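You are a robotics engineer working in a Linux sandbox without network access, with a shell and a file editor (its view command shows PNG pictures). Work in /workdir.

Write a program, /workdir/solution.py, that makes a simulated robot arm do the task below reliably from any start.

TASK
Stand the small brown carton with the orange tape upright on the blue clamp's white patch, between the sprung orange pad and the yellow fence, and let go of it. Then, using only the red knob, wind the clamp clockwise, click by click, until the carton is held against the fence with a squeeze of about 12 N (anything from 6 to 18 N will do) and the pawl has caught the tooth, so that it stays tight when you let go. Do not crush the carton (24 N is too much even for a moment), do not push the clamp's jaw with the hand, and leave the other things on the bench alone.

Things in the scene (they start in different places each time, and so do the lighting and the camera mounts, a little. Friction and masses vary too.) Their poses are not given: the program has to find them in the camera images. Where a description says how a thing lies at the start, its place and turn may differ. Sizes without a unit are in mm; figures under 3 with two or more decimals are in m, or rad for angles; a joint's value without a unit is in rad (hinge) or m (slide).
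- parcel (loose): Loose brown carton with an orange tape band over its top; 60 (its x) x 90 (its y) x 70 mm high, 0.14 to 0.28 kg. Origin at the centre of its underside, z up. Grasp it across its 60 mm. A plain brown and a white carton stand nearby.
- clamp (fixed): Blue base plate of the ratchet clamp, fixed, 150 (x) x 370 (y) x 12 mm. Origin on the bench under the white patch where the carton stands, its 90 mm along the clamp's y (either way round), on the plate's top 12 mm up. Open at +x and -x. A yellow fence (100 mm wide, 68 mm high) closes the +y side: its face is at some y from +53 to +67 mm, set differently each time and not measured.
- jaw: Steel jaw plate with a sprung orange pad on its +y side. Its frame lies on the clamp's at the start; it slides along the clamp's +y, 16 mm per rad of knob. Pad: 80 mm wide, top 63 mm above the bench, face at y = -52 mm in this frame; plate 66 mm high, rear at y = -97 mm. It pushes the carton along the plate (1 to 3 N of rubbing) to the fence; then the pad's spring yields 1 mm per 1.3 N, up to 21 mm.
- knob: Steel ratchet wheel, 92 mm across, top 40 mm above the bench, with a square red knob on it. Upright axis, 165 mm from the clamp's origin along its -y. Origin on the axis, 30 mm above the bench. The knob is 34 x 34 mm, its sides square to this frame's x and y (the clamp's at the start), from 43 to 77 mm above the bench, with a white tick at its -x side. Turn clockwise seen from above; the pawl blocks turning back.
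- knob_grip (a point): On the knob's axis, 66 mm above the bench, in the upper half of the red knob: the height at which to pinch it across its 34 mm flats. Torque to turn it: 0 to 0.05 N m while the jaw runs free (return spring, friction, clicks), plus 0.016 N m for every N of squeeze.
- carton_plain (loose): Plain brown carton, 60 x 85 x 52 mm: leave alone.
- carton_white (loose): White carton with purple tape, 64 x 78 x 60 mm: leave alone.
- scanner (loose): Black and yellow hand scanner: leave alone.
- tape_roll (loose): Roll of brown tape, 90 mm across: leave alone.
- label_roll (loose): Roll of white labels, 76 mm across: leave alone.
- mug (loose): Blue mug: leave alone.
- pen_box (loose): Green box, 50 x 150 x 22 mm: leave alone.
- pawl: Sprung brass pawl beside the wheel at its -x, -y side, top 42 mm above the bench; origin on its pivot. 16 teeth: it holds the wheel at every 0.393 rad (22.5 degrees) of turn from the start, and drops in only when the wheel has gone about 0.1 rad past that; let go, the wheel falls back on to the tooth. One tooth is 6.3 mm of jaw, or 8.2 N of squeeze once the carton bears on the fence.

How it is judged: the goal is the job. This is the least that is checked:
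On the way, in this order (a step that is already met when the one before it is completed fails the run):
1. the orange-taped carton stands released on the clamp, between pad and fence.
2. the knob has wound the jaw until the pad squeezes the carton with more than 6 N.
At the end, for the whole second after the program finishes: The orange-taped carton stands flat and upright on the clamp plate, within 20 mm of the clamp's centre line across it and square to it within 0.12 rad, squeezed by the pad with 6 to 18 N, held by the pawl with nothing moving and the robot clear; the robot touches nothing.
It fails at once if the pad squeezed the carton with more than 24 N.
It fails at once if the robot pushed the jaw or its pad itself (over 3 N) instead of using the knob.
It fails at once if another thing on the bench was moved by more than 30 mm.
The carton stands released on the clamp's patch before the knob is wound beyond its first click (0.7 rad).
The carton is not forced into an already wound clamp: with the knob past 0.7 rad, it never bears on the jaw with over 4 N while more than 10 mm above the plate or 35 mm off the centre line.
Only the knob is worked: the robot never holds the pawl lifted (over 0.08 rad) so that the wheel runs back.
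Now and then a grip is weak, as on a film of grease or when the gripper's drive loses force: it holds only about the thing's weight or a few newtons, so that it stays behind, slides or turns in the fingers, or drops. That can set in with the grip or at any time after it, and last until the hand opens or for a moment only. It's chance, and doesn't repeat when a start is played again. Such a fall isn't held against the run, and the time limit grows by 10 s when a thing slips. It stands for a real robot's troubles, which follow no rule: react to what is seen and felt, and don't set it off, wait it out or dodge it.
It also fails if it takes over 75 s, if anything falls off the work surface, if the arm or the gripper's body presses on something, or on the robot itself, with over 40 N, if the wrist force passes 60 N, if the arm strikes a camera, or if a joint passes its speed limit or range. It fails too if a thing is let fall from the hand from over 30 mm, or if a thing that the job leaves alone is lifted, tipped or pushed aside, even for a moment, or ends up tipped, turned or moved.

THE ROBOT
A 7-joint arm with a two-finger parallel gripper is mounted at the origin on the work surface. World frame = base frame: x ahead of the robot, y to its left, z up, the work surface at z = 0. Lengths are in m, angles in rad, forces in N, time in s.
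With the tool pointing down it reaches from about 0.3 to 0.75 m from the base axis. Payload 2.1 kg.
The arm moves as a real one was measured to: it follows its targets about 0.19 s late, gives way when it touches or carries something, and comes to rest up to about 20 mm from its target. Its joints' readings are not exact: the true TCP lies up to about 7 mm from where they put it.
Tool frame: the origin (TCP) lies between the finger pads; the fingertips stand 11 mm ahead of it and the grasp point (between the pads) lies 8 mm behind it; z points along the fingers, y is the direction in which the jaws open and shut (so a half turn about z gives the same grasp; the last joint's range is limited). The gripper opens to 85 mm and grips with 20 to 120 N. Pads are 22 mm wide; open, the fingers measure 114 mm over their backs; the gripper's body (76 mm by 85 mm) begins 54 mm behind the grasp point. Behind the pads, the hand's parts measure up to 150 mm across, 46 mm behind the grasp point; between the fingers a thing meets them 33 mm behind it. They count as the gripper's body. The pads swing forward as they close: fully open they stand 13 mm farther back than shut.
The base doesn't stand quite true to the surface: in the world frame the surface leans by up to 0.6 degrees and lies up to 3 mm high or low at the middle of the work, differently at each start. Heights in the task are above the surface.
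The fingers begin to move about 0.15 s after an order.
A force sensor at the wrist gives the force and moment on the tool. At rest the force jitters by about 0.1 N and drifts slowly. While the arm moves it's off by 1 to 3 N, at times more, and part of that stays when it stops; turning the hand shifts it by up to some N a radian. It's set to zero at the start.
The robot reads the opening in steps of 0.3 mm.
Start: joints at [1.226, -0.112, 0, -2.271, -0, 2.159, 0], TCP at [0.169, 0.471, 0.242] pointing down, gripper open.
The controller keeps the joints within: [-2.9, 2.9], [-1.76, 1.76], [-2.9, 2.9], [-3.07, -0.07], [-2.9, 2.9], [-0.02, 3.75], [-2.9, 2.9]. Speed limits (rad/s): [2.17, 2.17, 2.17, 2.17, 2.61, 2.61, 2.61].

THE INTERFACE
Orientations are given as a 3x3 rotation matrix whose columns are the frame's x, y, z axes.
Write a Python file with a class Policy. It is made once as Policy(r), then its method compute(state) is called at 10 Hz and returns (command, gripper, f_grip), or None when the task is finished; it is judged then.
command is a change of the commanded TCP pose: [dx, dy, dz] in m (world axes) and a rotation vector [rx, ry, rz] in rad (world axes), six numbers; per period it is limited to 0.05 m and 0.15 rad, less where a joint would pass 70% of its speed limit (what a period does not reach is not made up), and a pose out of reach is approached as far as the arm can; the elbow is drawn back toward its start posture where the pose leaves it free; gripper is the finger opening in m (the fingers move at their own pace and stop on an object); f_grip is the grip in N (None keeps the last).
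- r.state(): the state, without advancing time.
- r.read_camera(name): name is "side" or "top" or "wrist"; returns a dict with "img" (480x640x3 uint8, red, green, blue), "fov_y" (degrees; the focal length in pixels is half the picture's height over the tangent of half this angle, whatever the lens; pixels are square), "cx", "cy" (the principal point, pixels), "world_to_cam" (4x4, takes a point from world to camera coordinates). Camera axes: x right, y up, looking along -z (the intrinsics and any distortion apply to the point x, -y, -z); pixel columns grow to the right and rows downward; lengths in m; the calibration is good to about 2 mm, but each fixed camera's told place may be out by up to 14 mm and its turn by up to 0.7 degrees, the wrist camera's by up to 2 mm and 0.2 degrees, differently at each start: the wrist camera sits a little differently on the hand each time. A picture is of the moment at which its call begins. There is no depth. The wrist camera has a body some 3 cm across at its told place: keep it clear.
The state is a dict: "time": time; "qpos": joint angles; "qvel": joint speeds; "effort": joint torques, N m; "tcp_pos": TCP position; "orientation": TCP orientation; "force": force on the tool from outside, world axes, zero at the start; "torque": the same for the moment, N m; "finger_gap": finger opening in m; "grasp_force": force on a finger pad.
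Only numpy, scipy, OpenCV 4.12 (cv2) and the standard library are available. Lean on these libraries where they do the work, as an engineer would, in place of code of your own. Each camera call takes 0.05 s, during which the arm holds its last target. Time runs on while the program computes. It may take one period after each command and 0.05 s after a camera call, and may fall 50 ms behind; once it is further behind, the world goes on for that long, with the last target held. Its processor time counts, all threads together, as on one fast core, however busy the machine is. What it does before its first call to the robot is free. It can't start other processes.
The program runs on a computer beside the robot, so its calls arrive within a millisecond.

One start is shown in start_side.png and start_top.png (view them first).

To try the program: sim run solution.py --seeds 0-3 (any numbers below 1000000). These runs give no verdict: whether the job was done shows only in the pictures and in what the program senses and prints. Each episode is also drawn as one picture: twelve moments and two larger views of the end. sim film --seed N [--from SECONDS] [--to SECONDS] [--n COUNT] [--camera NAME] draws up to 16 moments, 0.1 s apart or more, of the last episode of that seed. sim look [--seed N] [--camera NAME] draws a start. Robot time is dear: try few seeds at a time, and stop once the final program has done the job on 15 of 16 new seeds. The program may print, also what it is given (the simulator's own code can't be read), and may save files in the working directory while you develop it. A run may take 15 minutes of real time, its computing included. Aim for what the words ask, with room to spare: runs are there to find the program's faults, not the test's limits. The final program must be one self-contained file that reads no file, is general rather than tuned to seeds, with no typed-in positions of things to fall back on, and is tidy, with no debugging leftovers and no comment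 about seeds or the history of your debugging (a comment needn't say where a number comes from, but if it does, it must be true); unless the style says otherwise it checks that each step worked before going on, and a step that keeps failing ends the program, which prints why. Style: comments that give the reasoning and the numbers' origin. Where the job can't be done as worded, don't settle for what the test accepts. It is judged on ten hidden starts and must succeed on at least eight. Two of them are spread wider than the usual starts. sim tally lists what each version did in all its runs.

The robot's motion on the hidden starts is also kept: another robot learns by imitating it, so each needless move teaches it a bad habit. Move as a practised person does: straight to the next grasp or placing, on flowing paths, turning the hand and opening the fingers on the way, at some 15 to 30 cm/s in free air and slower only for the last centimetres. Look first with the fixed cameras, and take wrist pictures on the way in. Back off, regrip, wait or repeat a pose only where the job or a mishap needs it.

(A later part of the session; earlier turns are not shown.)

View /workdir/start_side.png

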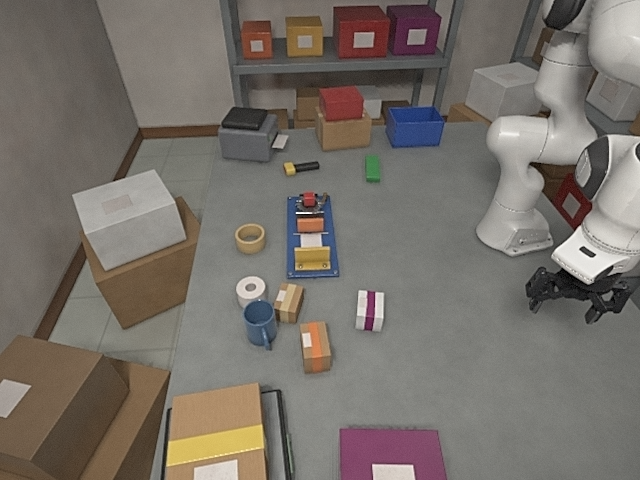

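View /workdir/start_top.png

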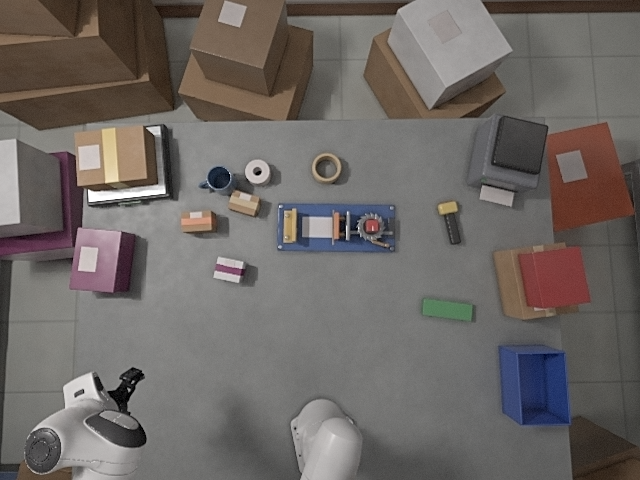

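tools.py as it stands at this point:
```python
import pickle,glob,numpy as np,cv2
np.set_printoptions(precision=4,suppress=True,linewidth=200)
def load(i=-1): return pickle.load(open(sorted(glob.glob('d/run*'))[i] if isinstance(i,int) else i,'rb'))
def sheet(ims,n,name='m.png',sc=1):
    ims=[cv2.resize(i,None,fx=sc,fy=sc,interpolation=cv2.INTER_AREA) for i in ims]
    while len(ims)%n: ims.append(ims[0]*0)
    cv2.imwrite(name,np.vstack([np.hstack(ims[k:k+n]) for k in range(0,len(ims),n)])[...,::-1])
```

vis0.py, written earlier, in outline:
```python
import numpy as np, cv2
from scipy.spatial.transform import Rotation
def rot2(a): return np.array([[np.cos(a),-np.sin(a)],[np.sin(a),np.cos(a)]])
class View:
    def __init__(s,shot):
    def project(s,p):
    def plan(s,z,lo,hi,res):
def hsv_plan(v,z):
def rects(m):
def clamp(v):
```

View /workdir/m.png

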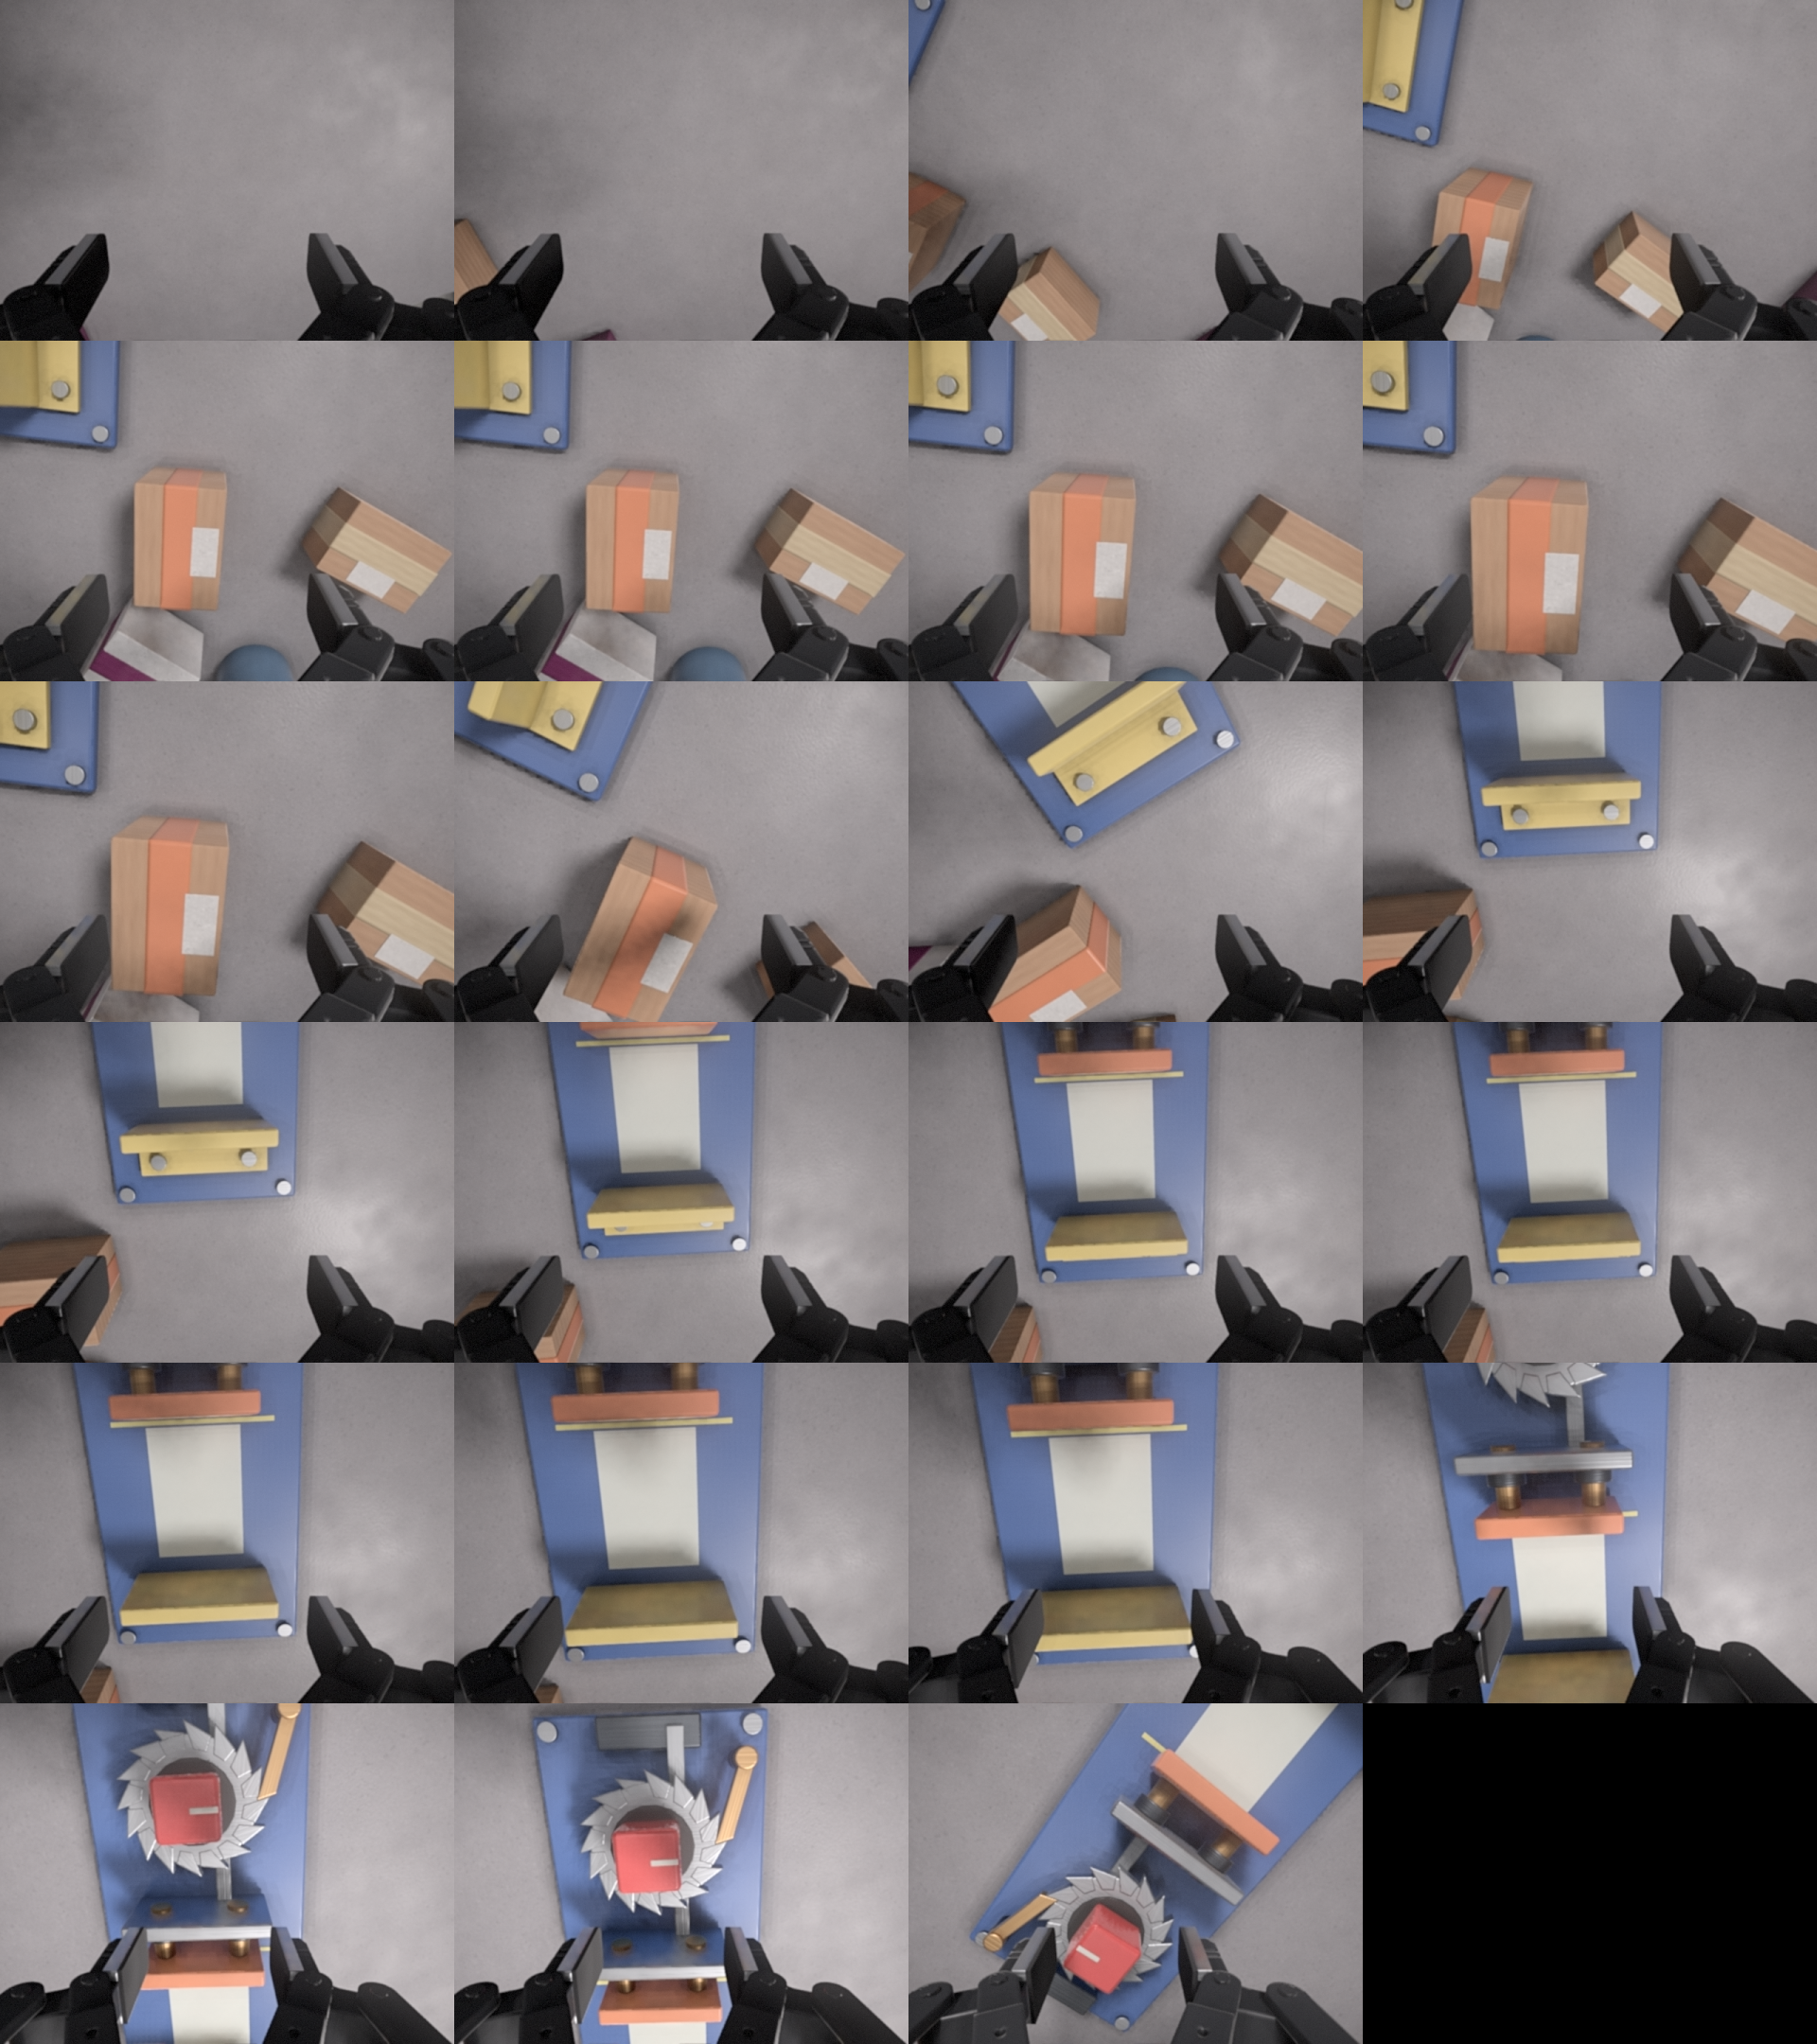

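```bash
cd /workdir; python3 -c "
from tools import *
L=load()
W=[c['img'] for n,s,c in L['shots'] if n=='wrist']
sheet([W[8],W[16],W[19],W[21]],2,sc=1.5)"
```

View /workdir/m.png

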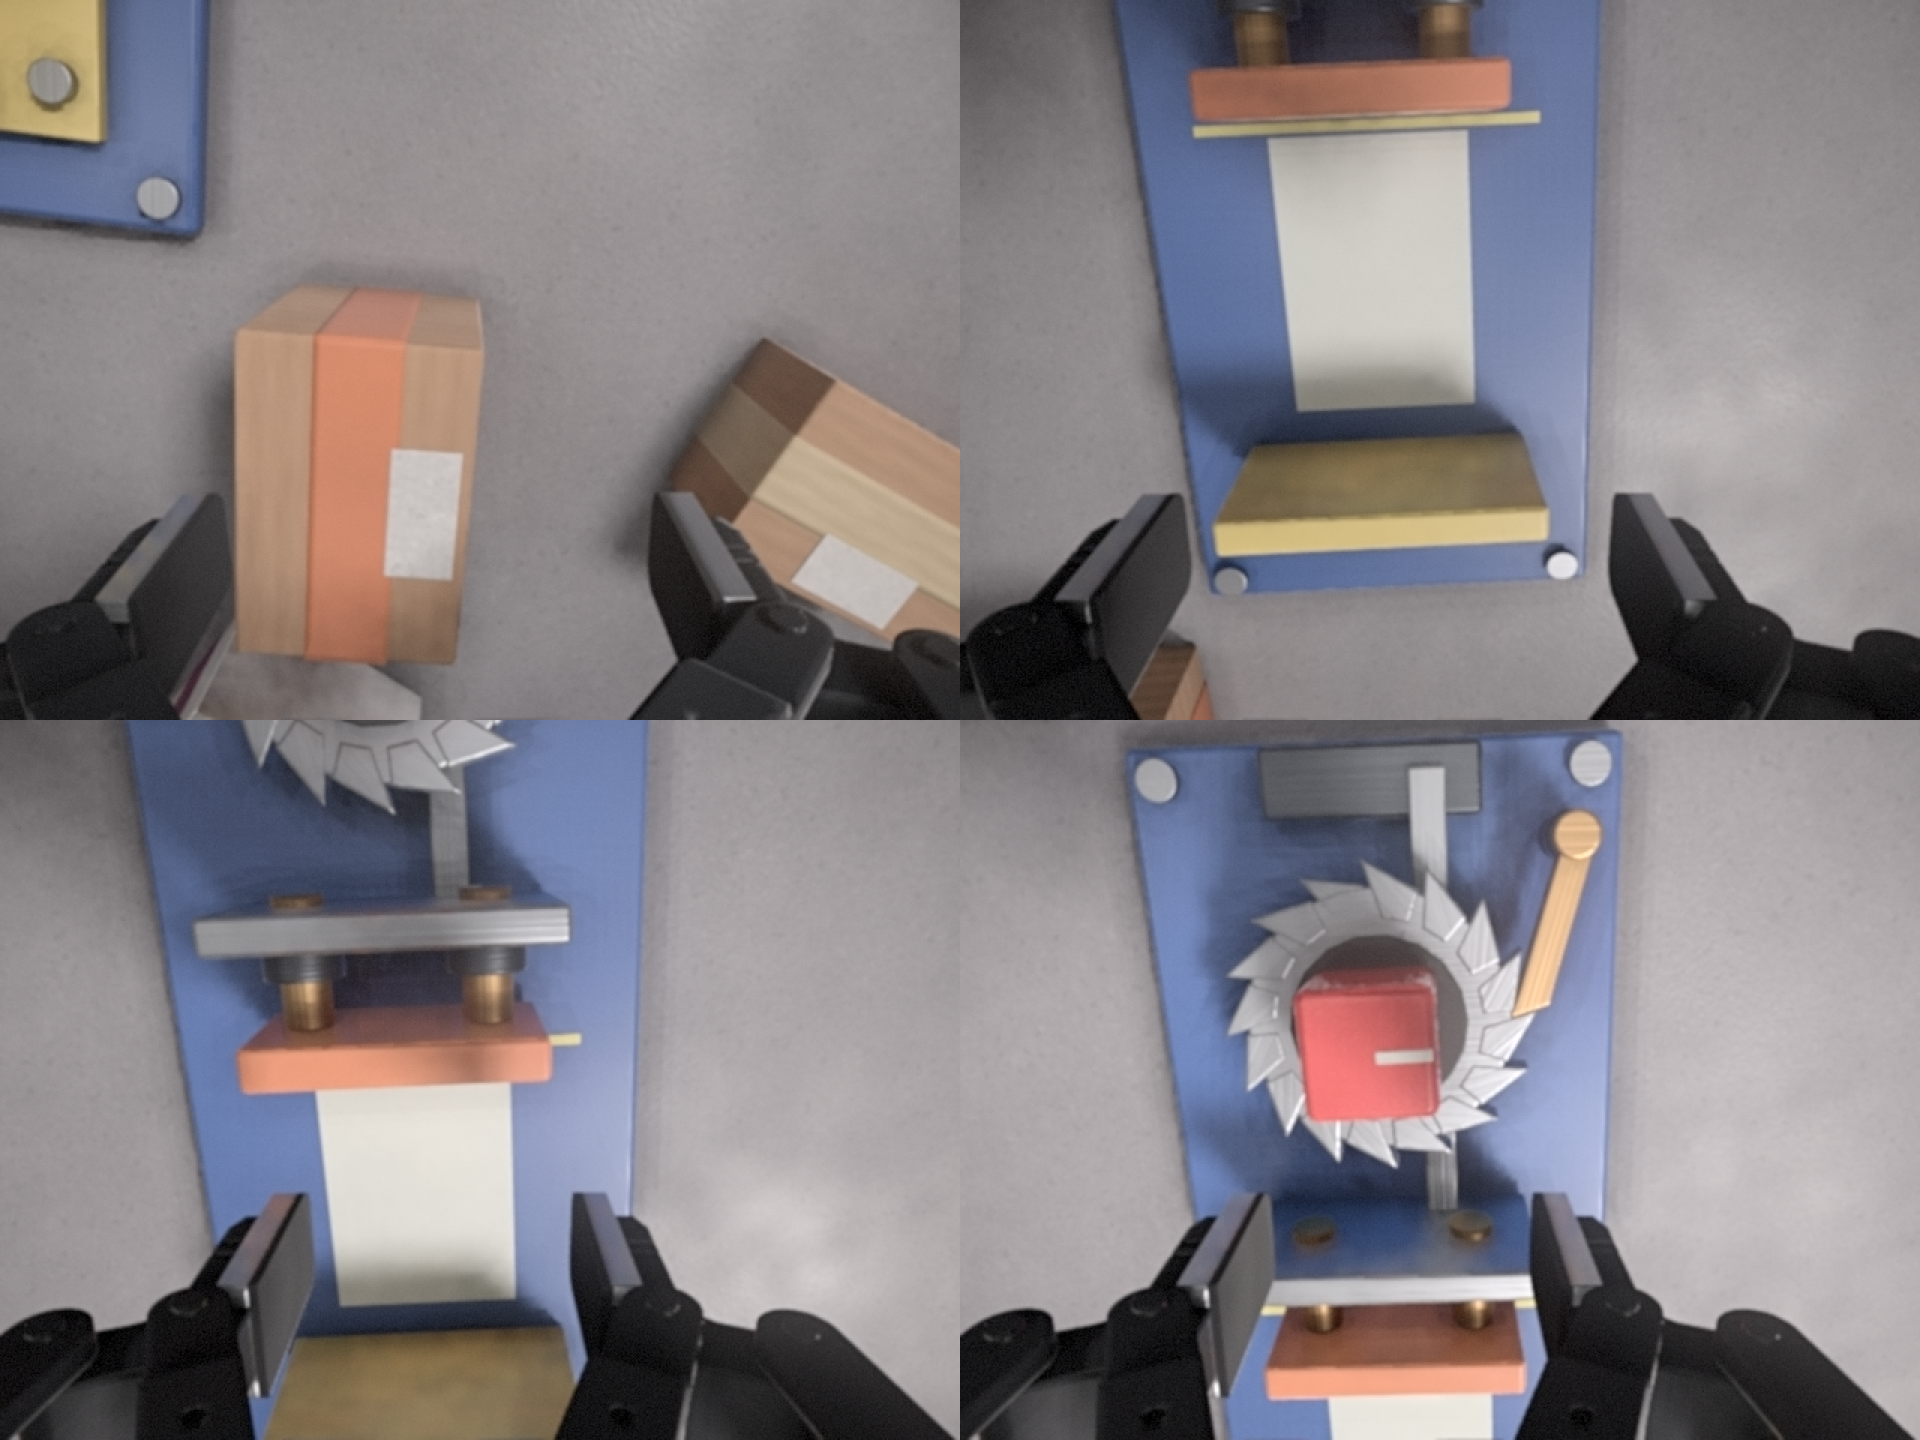

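```bash
cd /workdir; cat > vision.py <<'E'
import itertools

import cv2
import numpy as np
from scipy.optimize import least_squares
from scipy.spatial.transform import Rotation

# Colour contrasts, as weights on (red, green, blue). Each is zero on grey and
# high on the colour it is named after.
BLUE = (-1.0, 0.0, 1.0)
WARM = (1.0, 0.0, -1.0)       # also white against the blue plate
ORANGE = (1.0, -1.6, 0.6)     # the tape against the brown card
RED = (1.0, -1.0, 0.0)


def frame(p):
    """Pose matrix from [x, y, z, yaw, lean about own x, lean about own y]."""
    T = np.eye(4)
    T[:3, :3] = Rotation.from_euler("ZXY", p[3:6]).as_matrix()
    T[:3, 3] = p[:3]
    return T


def apply(T, points):
    return points @ T[:3, :3].T + T[:3, 3]


class Box:
    """A part of a model: its extent in mm in the frame T, and its colour (None: it only hides things)."""

    def __init__(self, T, x, y, z, colour=None):
        self.T, self.colour = T, colour
        self.lo, self.hi = np.array([x, y, z]).T / 1000

    def outline(self, eye, step):
        """Points on the edges that bound the box as seen from eye, with the edges' directions."""
        eye = apply(np.linalg.inv(self.T), eye)
        faces_eye = (eye < self.lo, eye > self.hi)
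        points, directions = [np.empty((0, 3))], [np.empty((0, 3))]
        for along, side_a, side_b in itertools.product(range(3), (0, 1), (0, 1)):
            a, b = (along + 1) % 3, (along + 2) % 3
            count = int((self.hi[along] - self.lo[along]) / step)
            if faces_eye[side_a][a] == faces_eye[side_b][b] or count < 2:
                continue
            p = np.empty((count, 3))
            p[:, along] = np.linspace(self.lo[along] + step / 2, self.hi[along] - step / 2, count)
            p[:, a] = (self.lo, self.hi)[side_a][a]
            p[:, b] = (self.lo, self.hi)[side_b][b]
            points.append(p)
            directions.append(np.tile(np.eye(3)[along], (count, 1)))
        return np.vstack(points), np.vstack(directions)

    def hides(self, eye, points):
        """Which sight lines from eye to the points pass through the box."""
        inverse = np.linalg.inv(self.T)
        eye = apply(inverse, eye)
        ray = apply(inverse, points) - eye + 1e-12
        a, b = (self.lo - eye) / ray, (self.hi - eye) / ray
        enter, leave = np.minimum(a, b).max(axis=1), np.maximum(a, b).min(axis=1)
        return (enter < leave) & (enter < 0.99) & (leave > 0)


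class View:
    """One picture with its projection."""

    def __init__(self, shot):
        self.image = shot["img"]
        self.focal = self.image.shape[0] / 2 / np.tan(np.radians(shot["fov_y"]) / 2)
        K = np.array([[self.focal, 0, shot["cx"]], [0, self.focal, shot["cy"]], [0, 0, 1]])
        T = np.asarray(shot["world_to_cam"])
        self.P = K @ np.diag([1, -1, -1]) @ T[:3]
        self.eye = np.linalg.inv(T)[:3, 3]
        self.smooth = cv2.GaussianBlur(self.image, (5, 5), 1.0)

    def project(self, points):
        h = apply(self.P, points)
        return h[..., :2] / np.maximum(h[..., 2:], 1e-3)

    def find_edges(self, boxes, screens, reach, step):
        """Search across each box's expected outline, reach (m) to either side, for where its colour ends.

        Returns one (box index, box points, pixels found, image normals) per box, and the number of
        outline points that should have been in sight.
        """
        height, width = self.image.shape[:2]
        found, expected = [], 0
        for index, box in enumerate(boxes):
            if box.colour is None:
                continue
            local, direction = box.outline(self.eye, step)
            world = apply(box.T, local)
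            pixel = self.project(world)
            seen = ((pixel > 6) & (pixel < (width - 7, height - 7))).all(axis=1)
            for other in boxes + screens:
                if other is not box and seen.any():
                    seen &= ~other.hides(self.eye, world)
            if not seen.any():
                continue
            local, direction, world, pixel = local[seen], direction[seen], world[seen], pixel[seen]
            expected += len(local)
            tangent = self.project(apply(box.T, local + 0.001 * direction)) - pixel
            normal = tangent[:, ::-1] * (1, -1) / np.linalg.norm(tangent, axis=1, keepdims=True)
            centre = self.project(apply(box.T, (box.lo + box.hi) / 2))
            normal *= np.sign(((pixel - centre) * normal).sum(axis=1, keepdims=True))
            span = int(reach * self.focal / np.linalg.norm(world - self.eye, axis=1).mean()) + 3
            offsets = np.arange(-span - 2, span + 3)
            grid = (pixel[:, None] + offsets[:, None] * normal[:, None]).astype(np.float32)
            profile = cv2.remap(self.smooth, grid, None, cv2.INTER_LINEAR, borderMode=cv2.BORDER_REPLICATE)
            profile = profile @ np.array(box.colour)
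            fall = np.maximum(profile[:, :-4] - profile[:, 4:], 0)
            offsets = offsets[2:-2]
            peak = (fall * np.exp(-0.5 * (offsets / span) ** 2)).argmax(axis=1)
            strength = fall[np.arange(len(peak)), peak]
            # The centroid of the peak's upper half gives the edge to a fraction of a pixel.
            weight = np.maximum(fall - strength[:, None] / 2, 0) * (abs(offsets - offsets[peak, None]) <= 4)
            good = (strength > 7) & (abs(offsets[peak]) < span)
            shift = weight[good] @ offsets / weight[good].sum(axis=1)
            found.append((index, local[good], pixel[good] + shift[:, None] * normal[good], normal[good]))
        return found, expected


class Estimate:
    """A model's parameters and their covariance, refined picture by picture (an iterated Kalman update)."""

    def __init__(self, model, value, sigma, step):
        self.model, self.step = model, step
        self.value = np.array(value, float)
        self.covariance = np.diag(np.square(sigma))

    def loosen(self, sigma):
        self.covariance = self.covariance + np.diag(np.square(sigma))

    def update(self, view, screens, reaches):
        """Fit the model's outline to the picture, in ever narrower searches. False if it does not match."""
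        root = np.linalg.cholesky(self.covariance)
        z = np.zeros(len(self.value))       # the change from the prior, in its standard deviations
        for reach in reaches:
            boxes = self.model(self.value + root @ z)
            edges, expected = view.find_edges(boxes, screens, reach, self.step)
            if sum(len(edge[1]) for edge in edges) < 15:
                return False

            def misses(z):
                boxes = self.model(self.value + root @ z)
                return np.concatenate([((view.project(apply(boxes[i].T, local)) - pixel) * normal).sum(axis=1)
                                       for i, local, pixel, normal in edges])

            # Linearised once per search, which keeps the fit inside a control period.
            start, miss = z, misses(z)
            slope = np.column_stack([(misses(z + 0.01 * e) - miss) / 0.01 for e in np.eye(len(z))])
            scale = max(1.5, 1000 * reach)  # pixels; points much further off than this count as stray

            def residual(z):
                r = miss + slope @ (z - start)
                return np.r_[r / np.hypot(1, r / scale) / 2.5, z]

            def jacobian(z):
                r = miss + slope @ (z - start)
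                return np.vstack([slope / np.hypot(1, r / scale)[:, None] ** 3 / 2.5, np.eye(len(z))])

            z = least_squares(residual, z, jacobian, method="lm", max_nfev=15).x
        matched = (abs(miss + slope @ (z - start)) < 2.5).sum()
        self.info = (matched, expected, edges, np.sqrt(z @ z))
        if matched < max(15, 0.45 * expected):
            return False
        J = jacobian(z)
        self.value = self.value + root @ z
        self.covariance = root @ np.linalg.inv(J.T @ J) @ root.T
        return True


def finger_boxes(tool, gap):
    """The fingers and their linkage, a little oversize, for what they hide from the wrist camera."""
    half = 500 * gap - 1
    return [Box(tool, (-14, 14), sorted((side * half, side * (half + 22))), (-60, 12)) for side in (-1, 1)] + \
           [Box(tool, (-22, 22), sorted((side * (half - 6), side * 80)), (-90, -30)) for side in (-1, 1)]
E
cat > cal.py <<'E'
from tools import *
import vis0
L=load()
W=[(s,c) for n,s,c in L['shots'] if n=='wrist']
def rect(c,o,yaw,z,xr,yr,res=.00025):
    v=vis0.View(c); R=vis0.rot2(yaw)
    A=np.array([[res*R[0,0],-res*R[0,1],0],[res*R[1,0],-res*R[1,1],0],[0,0,z],[0,0,1.]]);A[:2,2]=o+R@[xr[0],yr[1]]
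    im=cv2.warpPerspective(c['img'],v.P@A,(int((xr[1]-xr[0])/res),int((yr[1]-yr[0])/res)),flags=cv2.INTER_LINEAR|cv2.WARP_INVERSE_MAP)
    for y in np.arange(np.ceil(yr[0]*50)/50,yr[1],.02):
        r=int((yr[1]-y)/res);cv2.line(im,(0,r),(2000,r),(0,0,0),1);cv2.putText(im,'%d'%round(y*1000),(2,r),0,.5,(0,0,0))
    for x in np.arange(-.08,.081,.02):
        r=int((x-xr[0])/res);cv2.line(im,(r,0),(r,3000),(0,0,0),1)
    return im
o=np.array([.4255,.0875])
sheet([rect(W[i][1],o,.25,z,(-.1,.1),(-.26,.15),.0004) for i,z in ((14,.012),(16,.065),(19,.065),(21,.012))],4)
E
python3 cal.py
```

View /workdir/m.png

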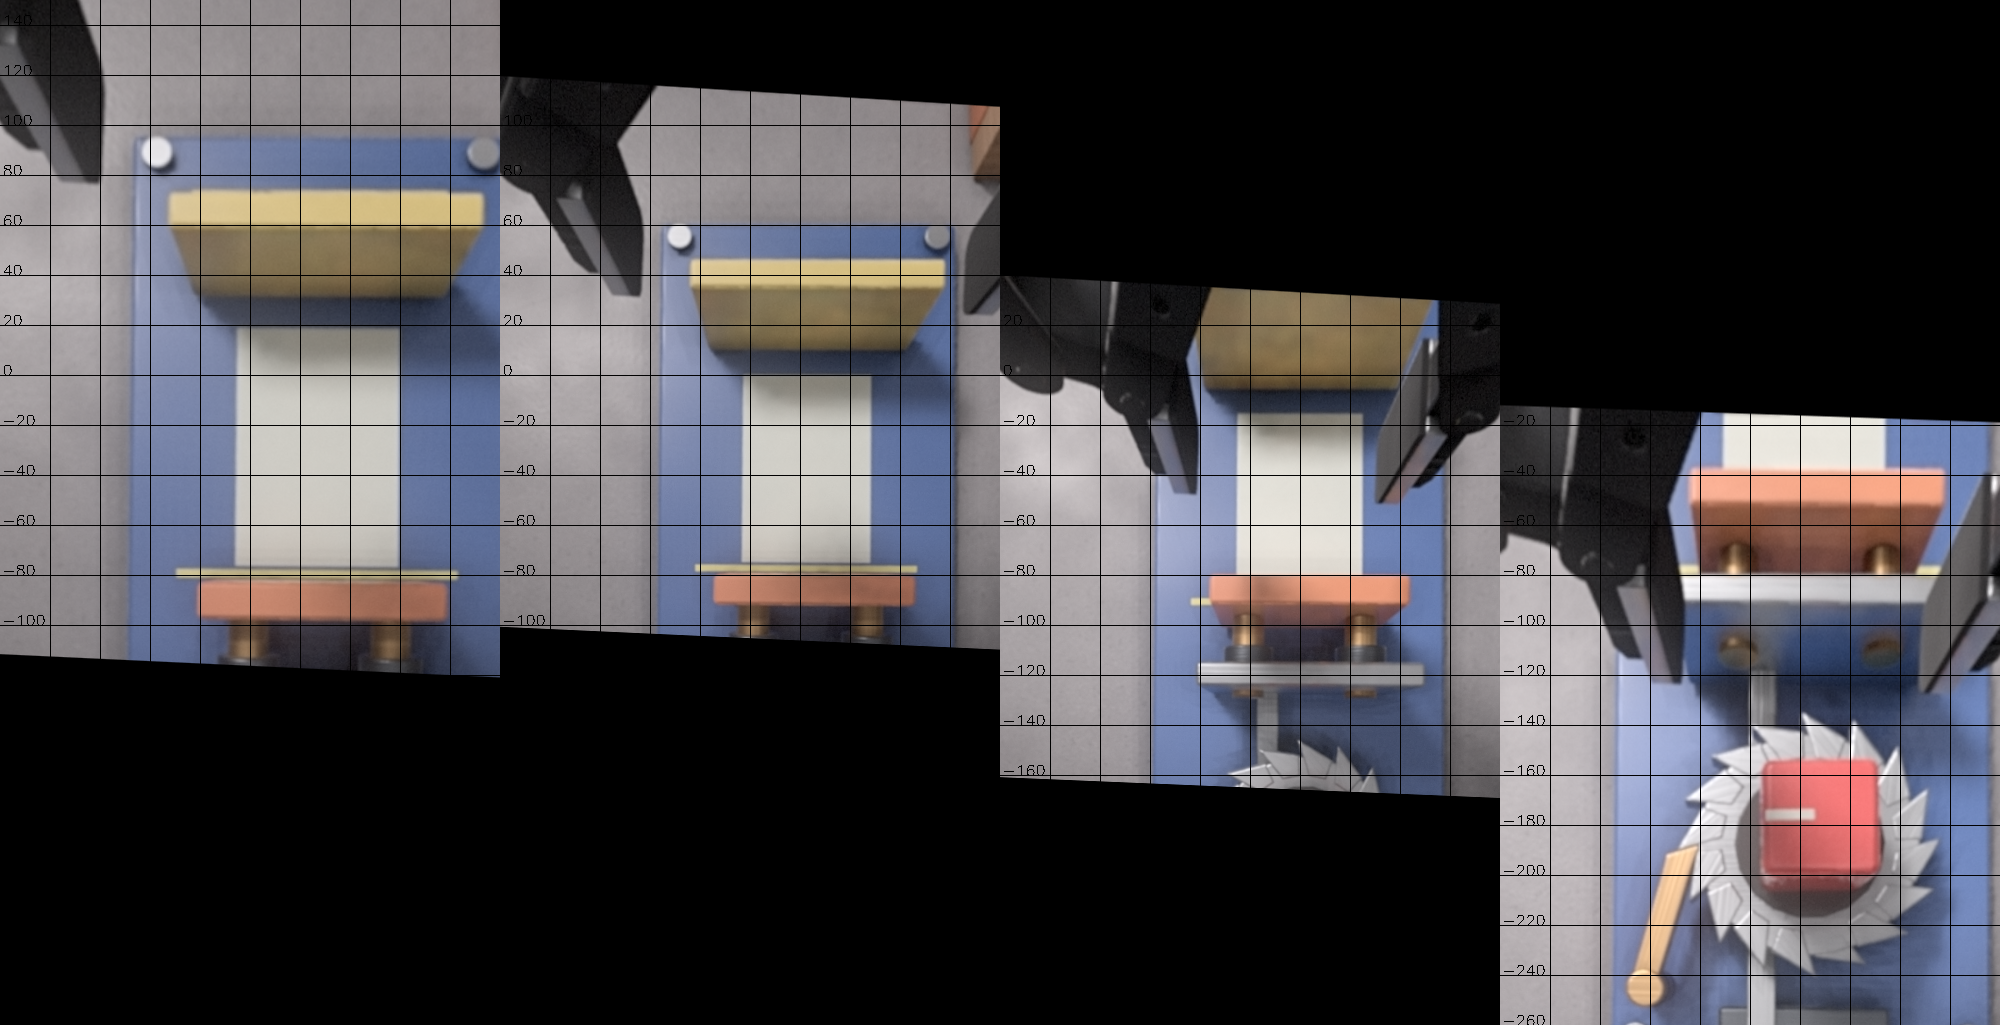

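```bash
cd /workdir; cat > cal.py <<'E'
from tools import *
from vision import *
import time
L=load()
W=[(s,c) for n,s,c in L['shots'] if n=='wrist']
def tool(s):
    T=np.eye(4);T[:3,:3]=s['orientation'];T[:3,3]=s['tcp_pos'];return T
def clamp(p):
    T=frame(p); f=p[6]*1000; d=p[8:]
    K=T@frame([0,-.165,0,-p[7],0,0]); j=16*p[7]
    return [Box(T,(-75,75),(d[0],d[0]+370),(d[7],12),BLUE),Box(T,(-d[1],d[1]),(-48,d[2]),(12,12.3),WARM),Box(T,(-55,55),(-55,-47),(12,13)),
      Box(T,(-50,50),(f,f+d[3]),(12,68),WARM),Box(T,(-45,45),(f+10,f+38),(12,18)),Box(T,(-40,40),(j-52-d[4],j-52),(d[5],63),RED),Box(T,(-45,45),(j-97,j-89),(12,66)),
      Box(K,(-d[6],d[6]),(-d[6],d[6]),(43,77),RED)]
def carton(p):
    T=frame(p);w=p[6]
    return [Box(T,(-30,30),(-45,45),(0,70),WARM),Box(T,(-w,w),(-45,45),(70,70.3),ORANGE),Box(T,(-w,w),(-45.3,-45),(0,70),ORANGE),Box(T,(-w,w),(45,45.3),(0,70),ORANGE)]
def draw(v,e):
    im=v.image.copy()
    for b in e.model(e.value):
        if b.colour:
            for q in v.project(apply(b.T,b.outline(v.eye,.002)[0])):
                if abs(q).max()<2000: cv2.circle(im,tuple(np.round(q).astype(int)),0,(0,255,0),1)
    for _,_,px,_ in e.info[2]:
        for q in px: cv2.circle(im,tuple(np.round(q).astype(int)),2,(255,0,255),1)
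    return im
ims=[]
e=Estimate(carton,[.505,.315,0,1.92,0,0,11],[.01,.01,.005,.1,.01,.01,1],.004)
for i in range(3,11):
    s,c=W[i];t=time.process_time();v=View(c);e.loosen([.002,.002,.002,.005,.003,.003,0]);ok=e.update(v,finger_boxes(tool(s),s['finger_gap']),(.012,.005,.002))
    print(i,ok,e.info[:2],e.value,'%.3f'%(time.process_time()-t));
    if i in(3,5,8): ims.append(draw(v,e))
e=Estimate(clamp,[.435,.06,0,.25,0,0,.06,0,-245,33,48,10,12,17,17,0],[.005,.005,.005,.02,.01,.01,.005,.001,1,1,1,1,1,3,.5,2],.006)
for i in range(10,23):
    s,c=W[i];t=time.process_time();v=View(c);e.loosen([.002,.002,.002,.005,.003,.003,.002]+[0]*9);ok=e.update(v,finger_boxes(tool(s),s['finger_gap']),(.01,.004,.002))
    print(i,ok,e.info[:2],e.value[:8],e.value[8:].round(1),'%.3f'%(time.process_time()-t));
    if i in(10,11,16,19,21,22): ims.append(draw(v,e))
sheet(ims,3)
E
OMP_NUM_THREADS=1 python3 cal.py
```

View /workdir/m.png

```text
Traceback (most recent call last):
  File "/workdir/cal.py", line 30, in <module>
    print(i,ok,e.info[:2],e.value,'%.3f'%(time.process_time()-t));
               ^^^^^^
AttributeError: 'Estimate' object has no attribute 'info'
```

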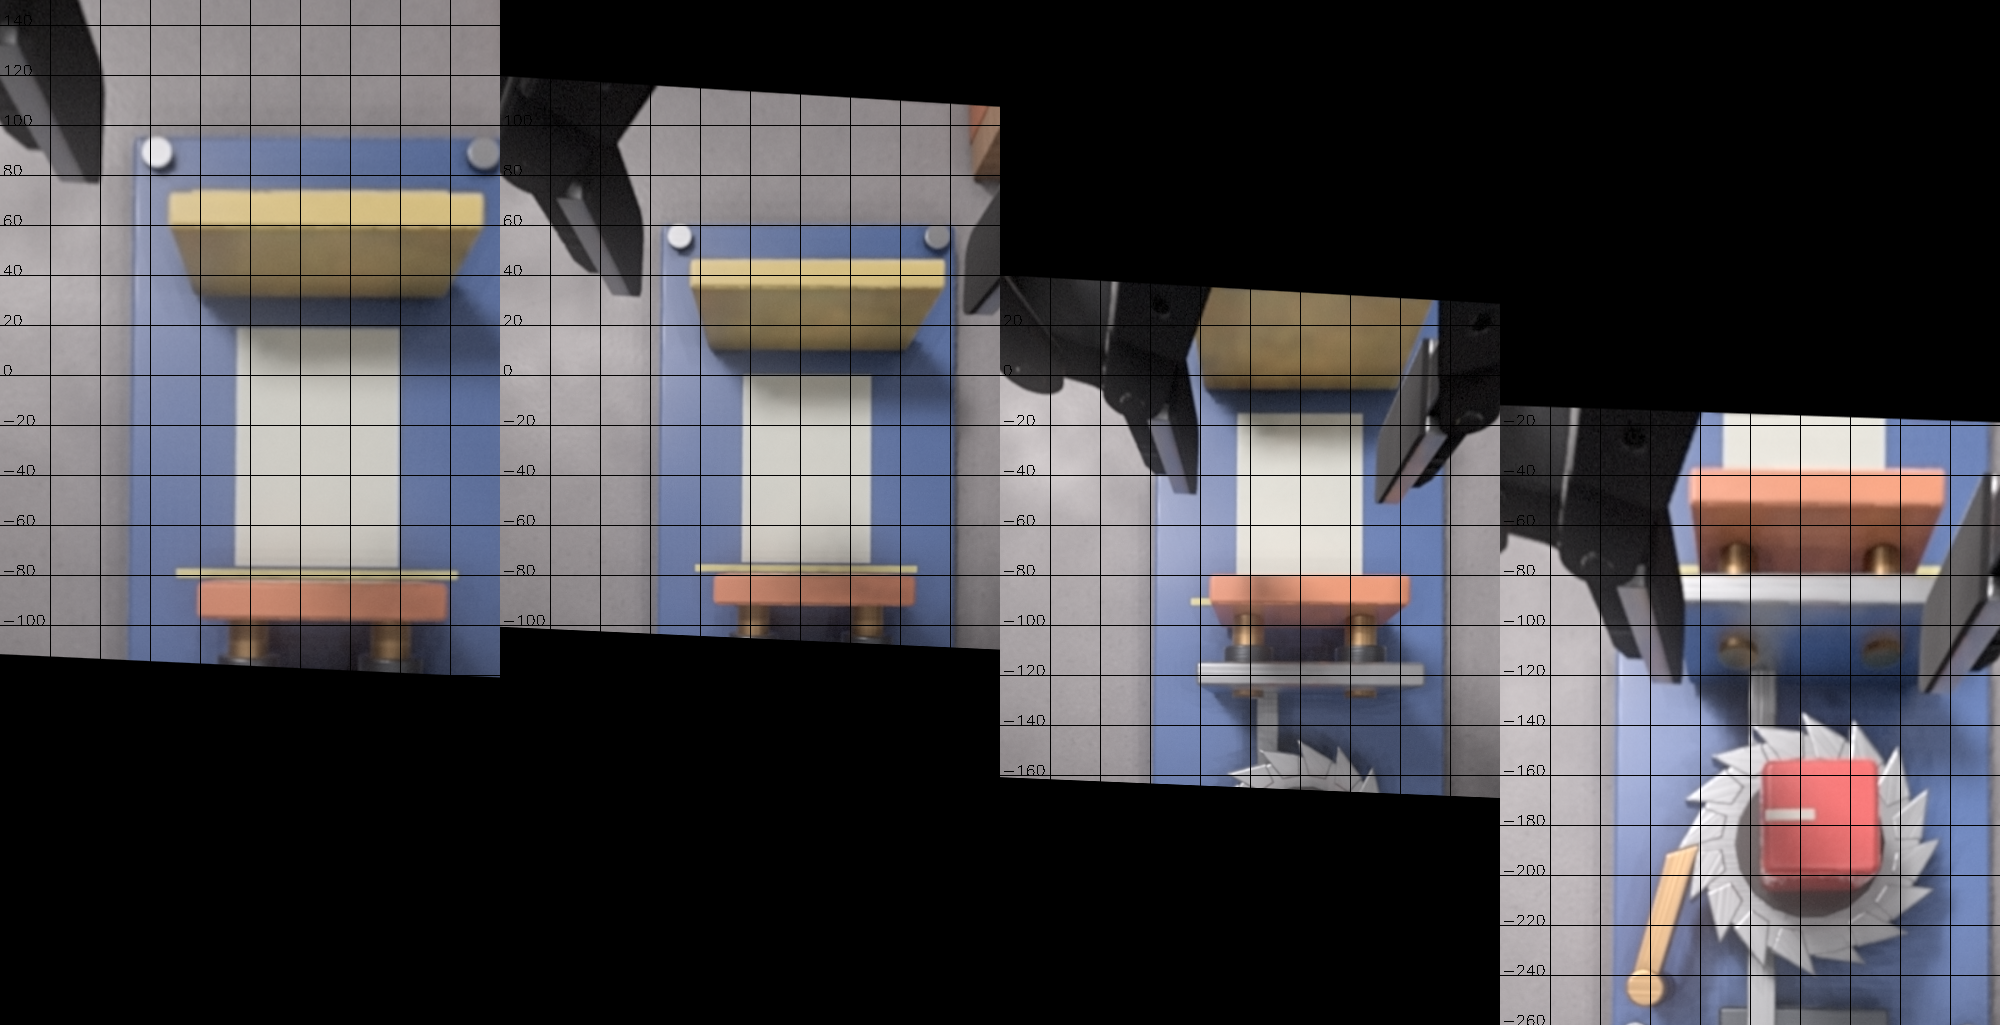

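```bash
cd /workdir; sed -i 's/^        root = np.linalg.cholesky(self.covariance)/        self.info = (0, 0, [], 0)\n&/' vision.py
python3 - <<'E'
s=open('cal.py').read()
s=s.replace("e=Estimate(carton,[.505,.315,0,1.92,0,0,11]","import vis0\nq=[r for r in vis0.rects((lambda h,s,v:(h>8)&(h<23)&(s>.28))(*vis0.hsv_plan(vis0.View(W[4][1]),.07)))];print(q);q=max(q,key=lambda r:r[2])\ne=Estimate(carton,[*q[0],0,q[3],0,0,11]")
open('cal.py','w').write(s)
E
OMP_NUM_THREADS=1 python3 cal.py
```

View /workdir/m.png

```text
[]
/workdir/vis0.py:19: RuntimeWarning: invalid value encountered in divide
  return cv2.split(cv2.cvtColor(im*(g.mean()/g).astype(np.float32),cv2.COLOR_RGB2HSV))
Traceback (most recent call last):
  File "/workdir/cal.py", line 28, in <module>
    q=[r for r in vis0.rects((lambda h,s,v:(h>8)&(h<23)&(s>.28))(*vis0.hsv_plan(vis0.View(W[4][1]),.07)))];print(q);q=max(q,key=lambda r:r[2])
                                                                                                                      ~~~^^^^^^^^^^^^^^^^^^^^^
ValueError: max() iterable argument is empty
```

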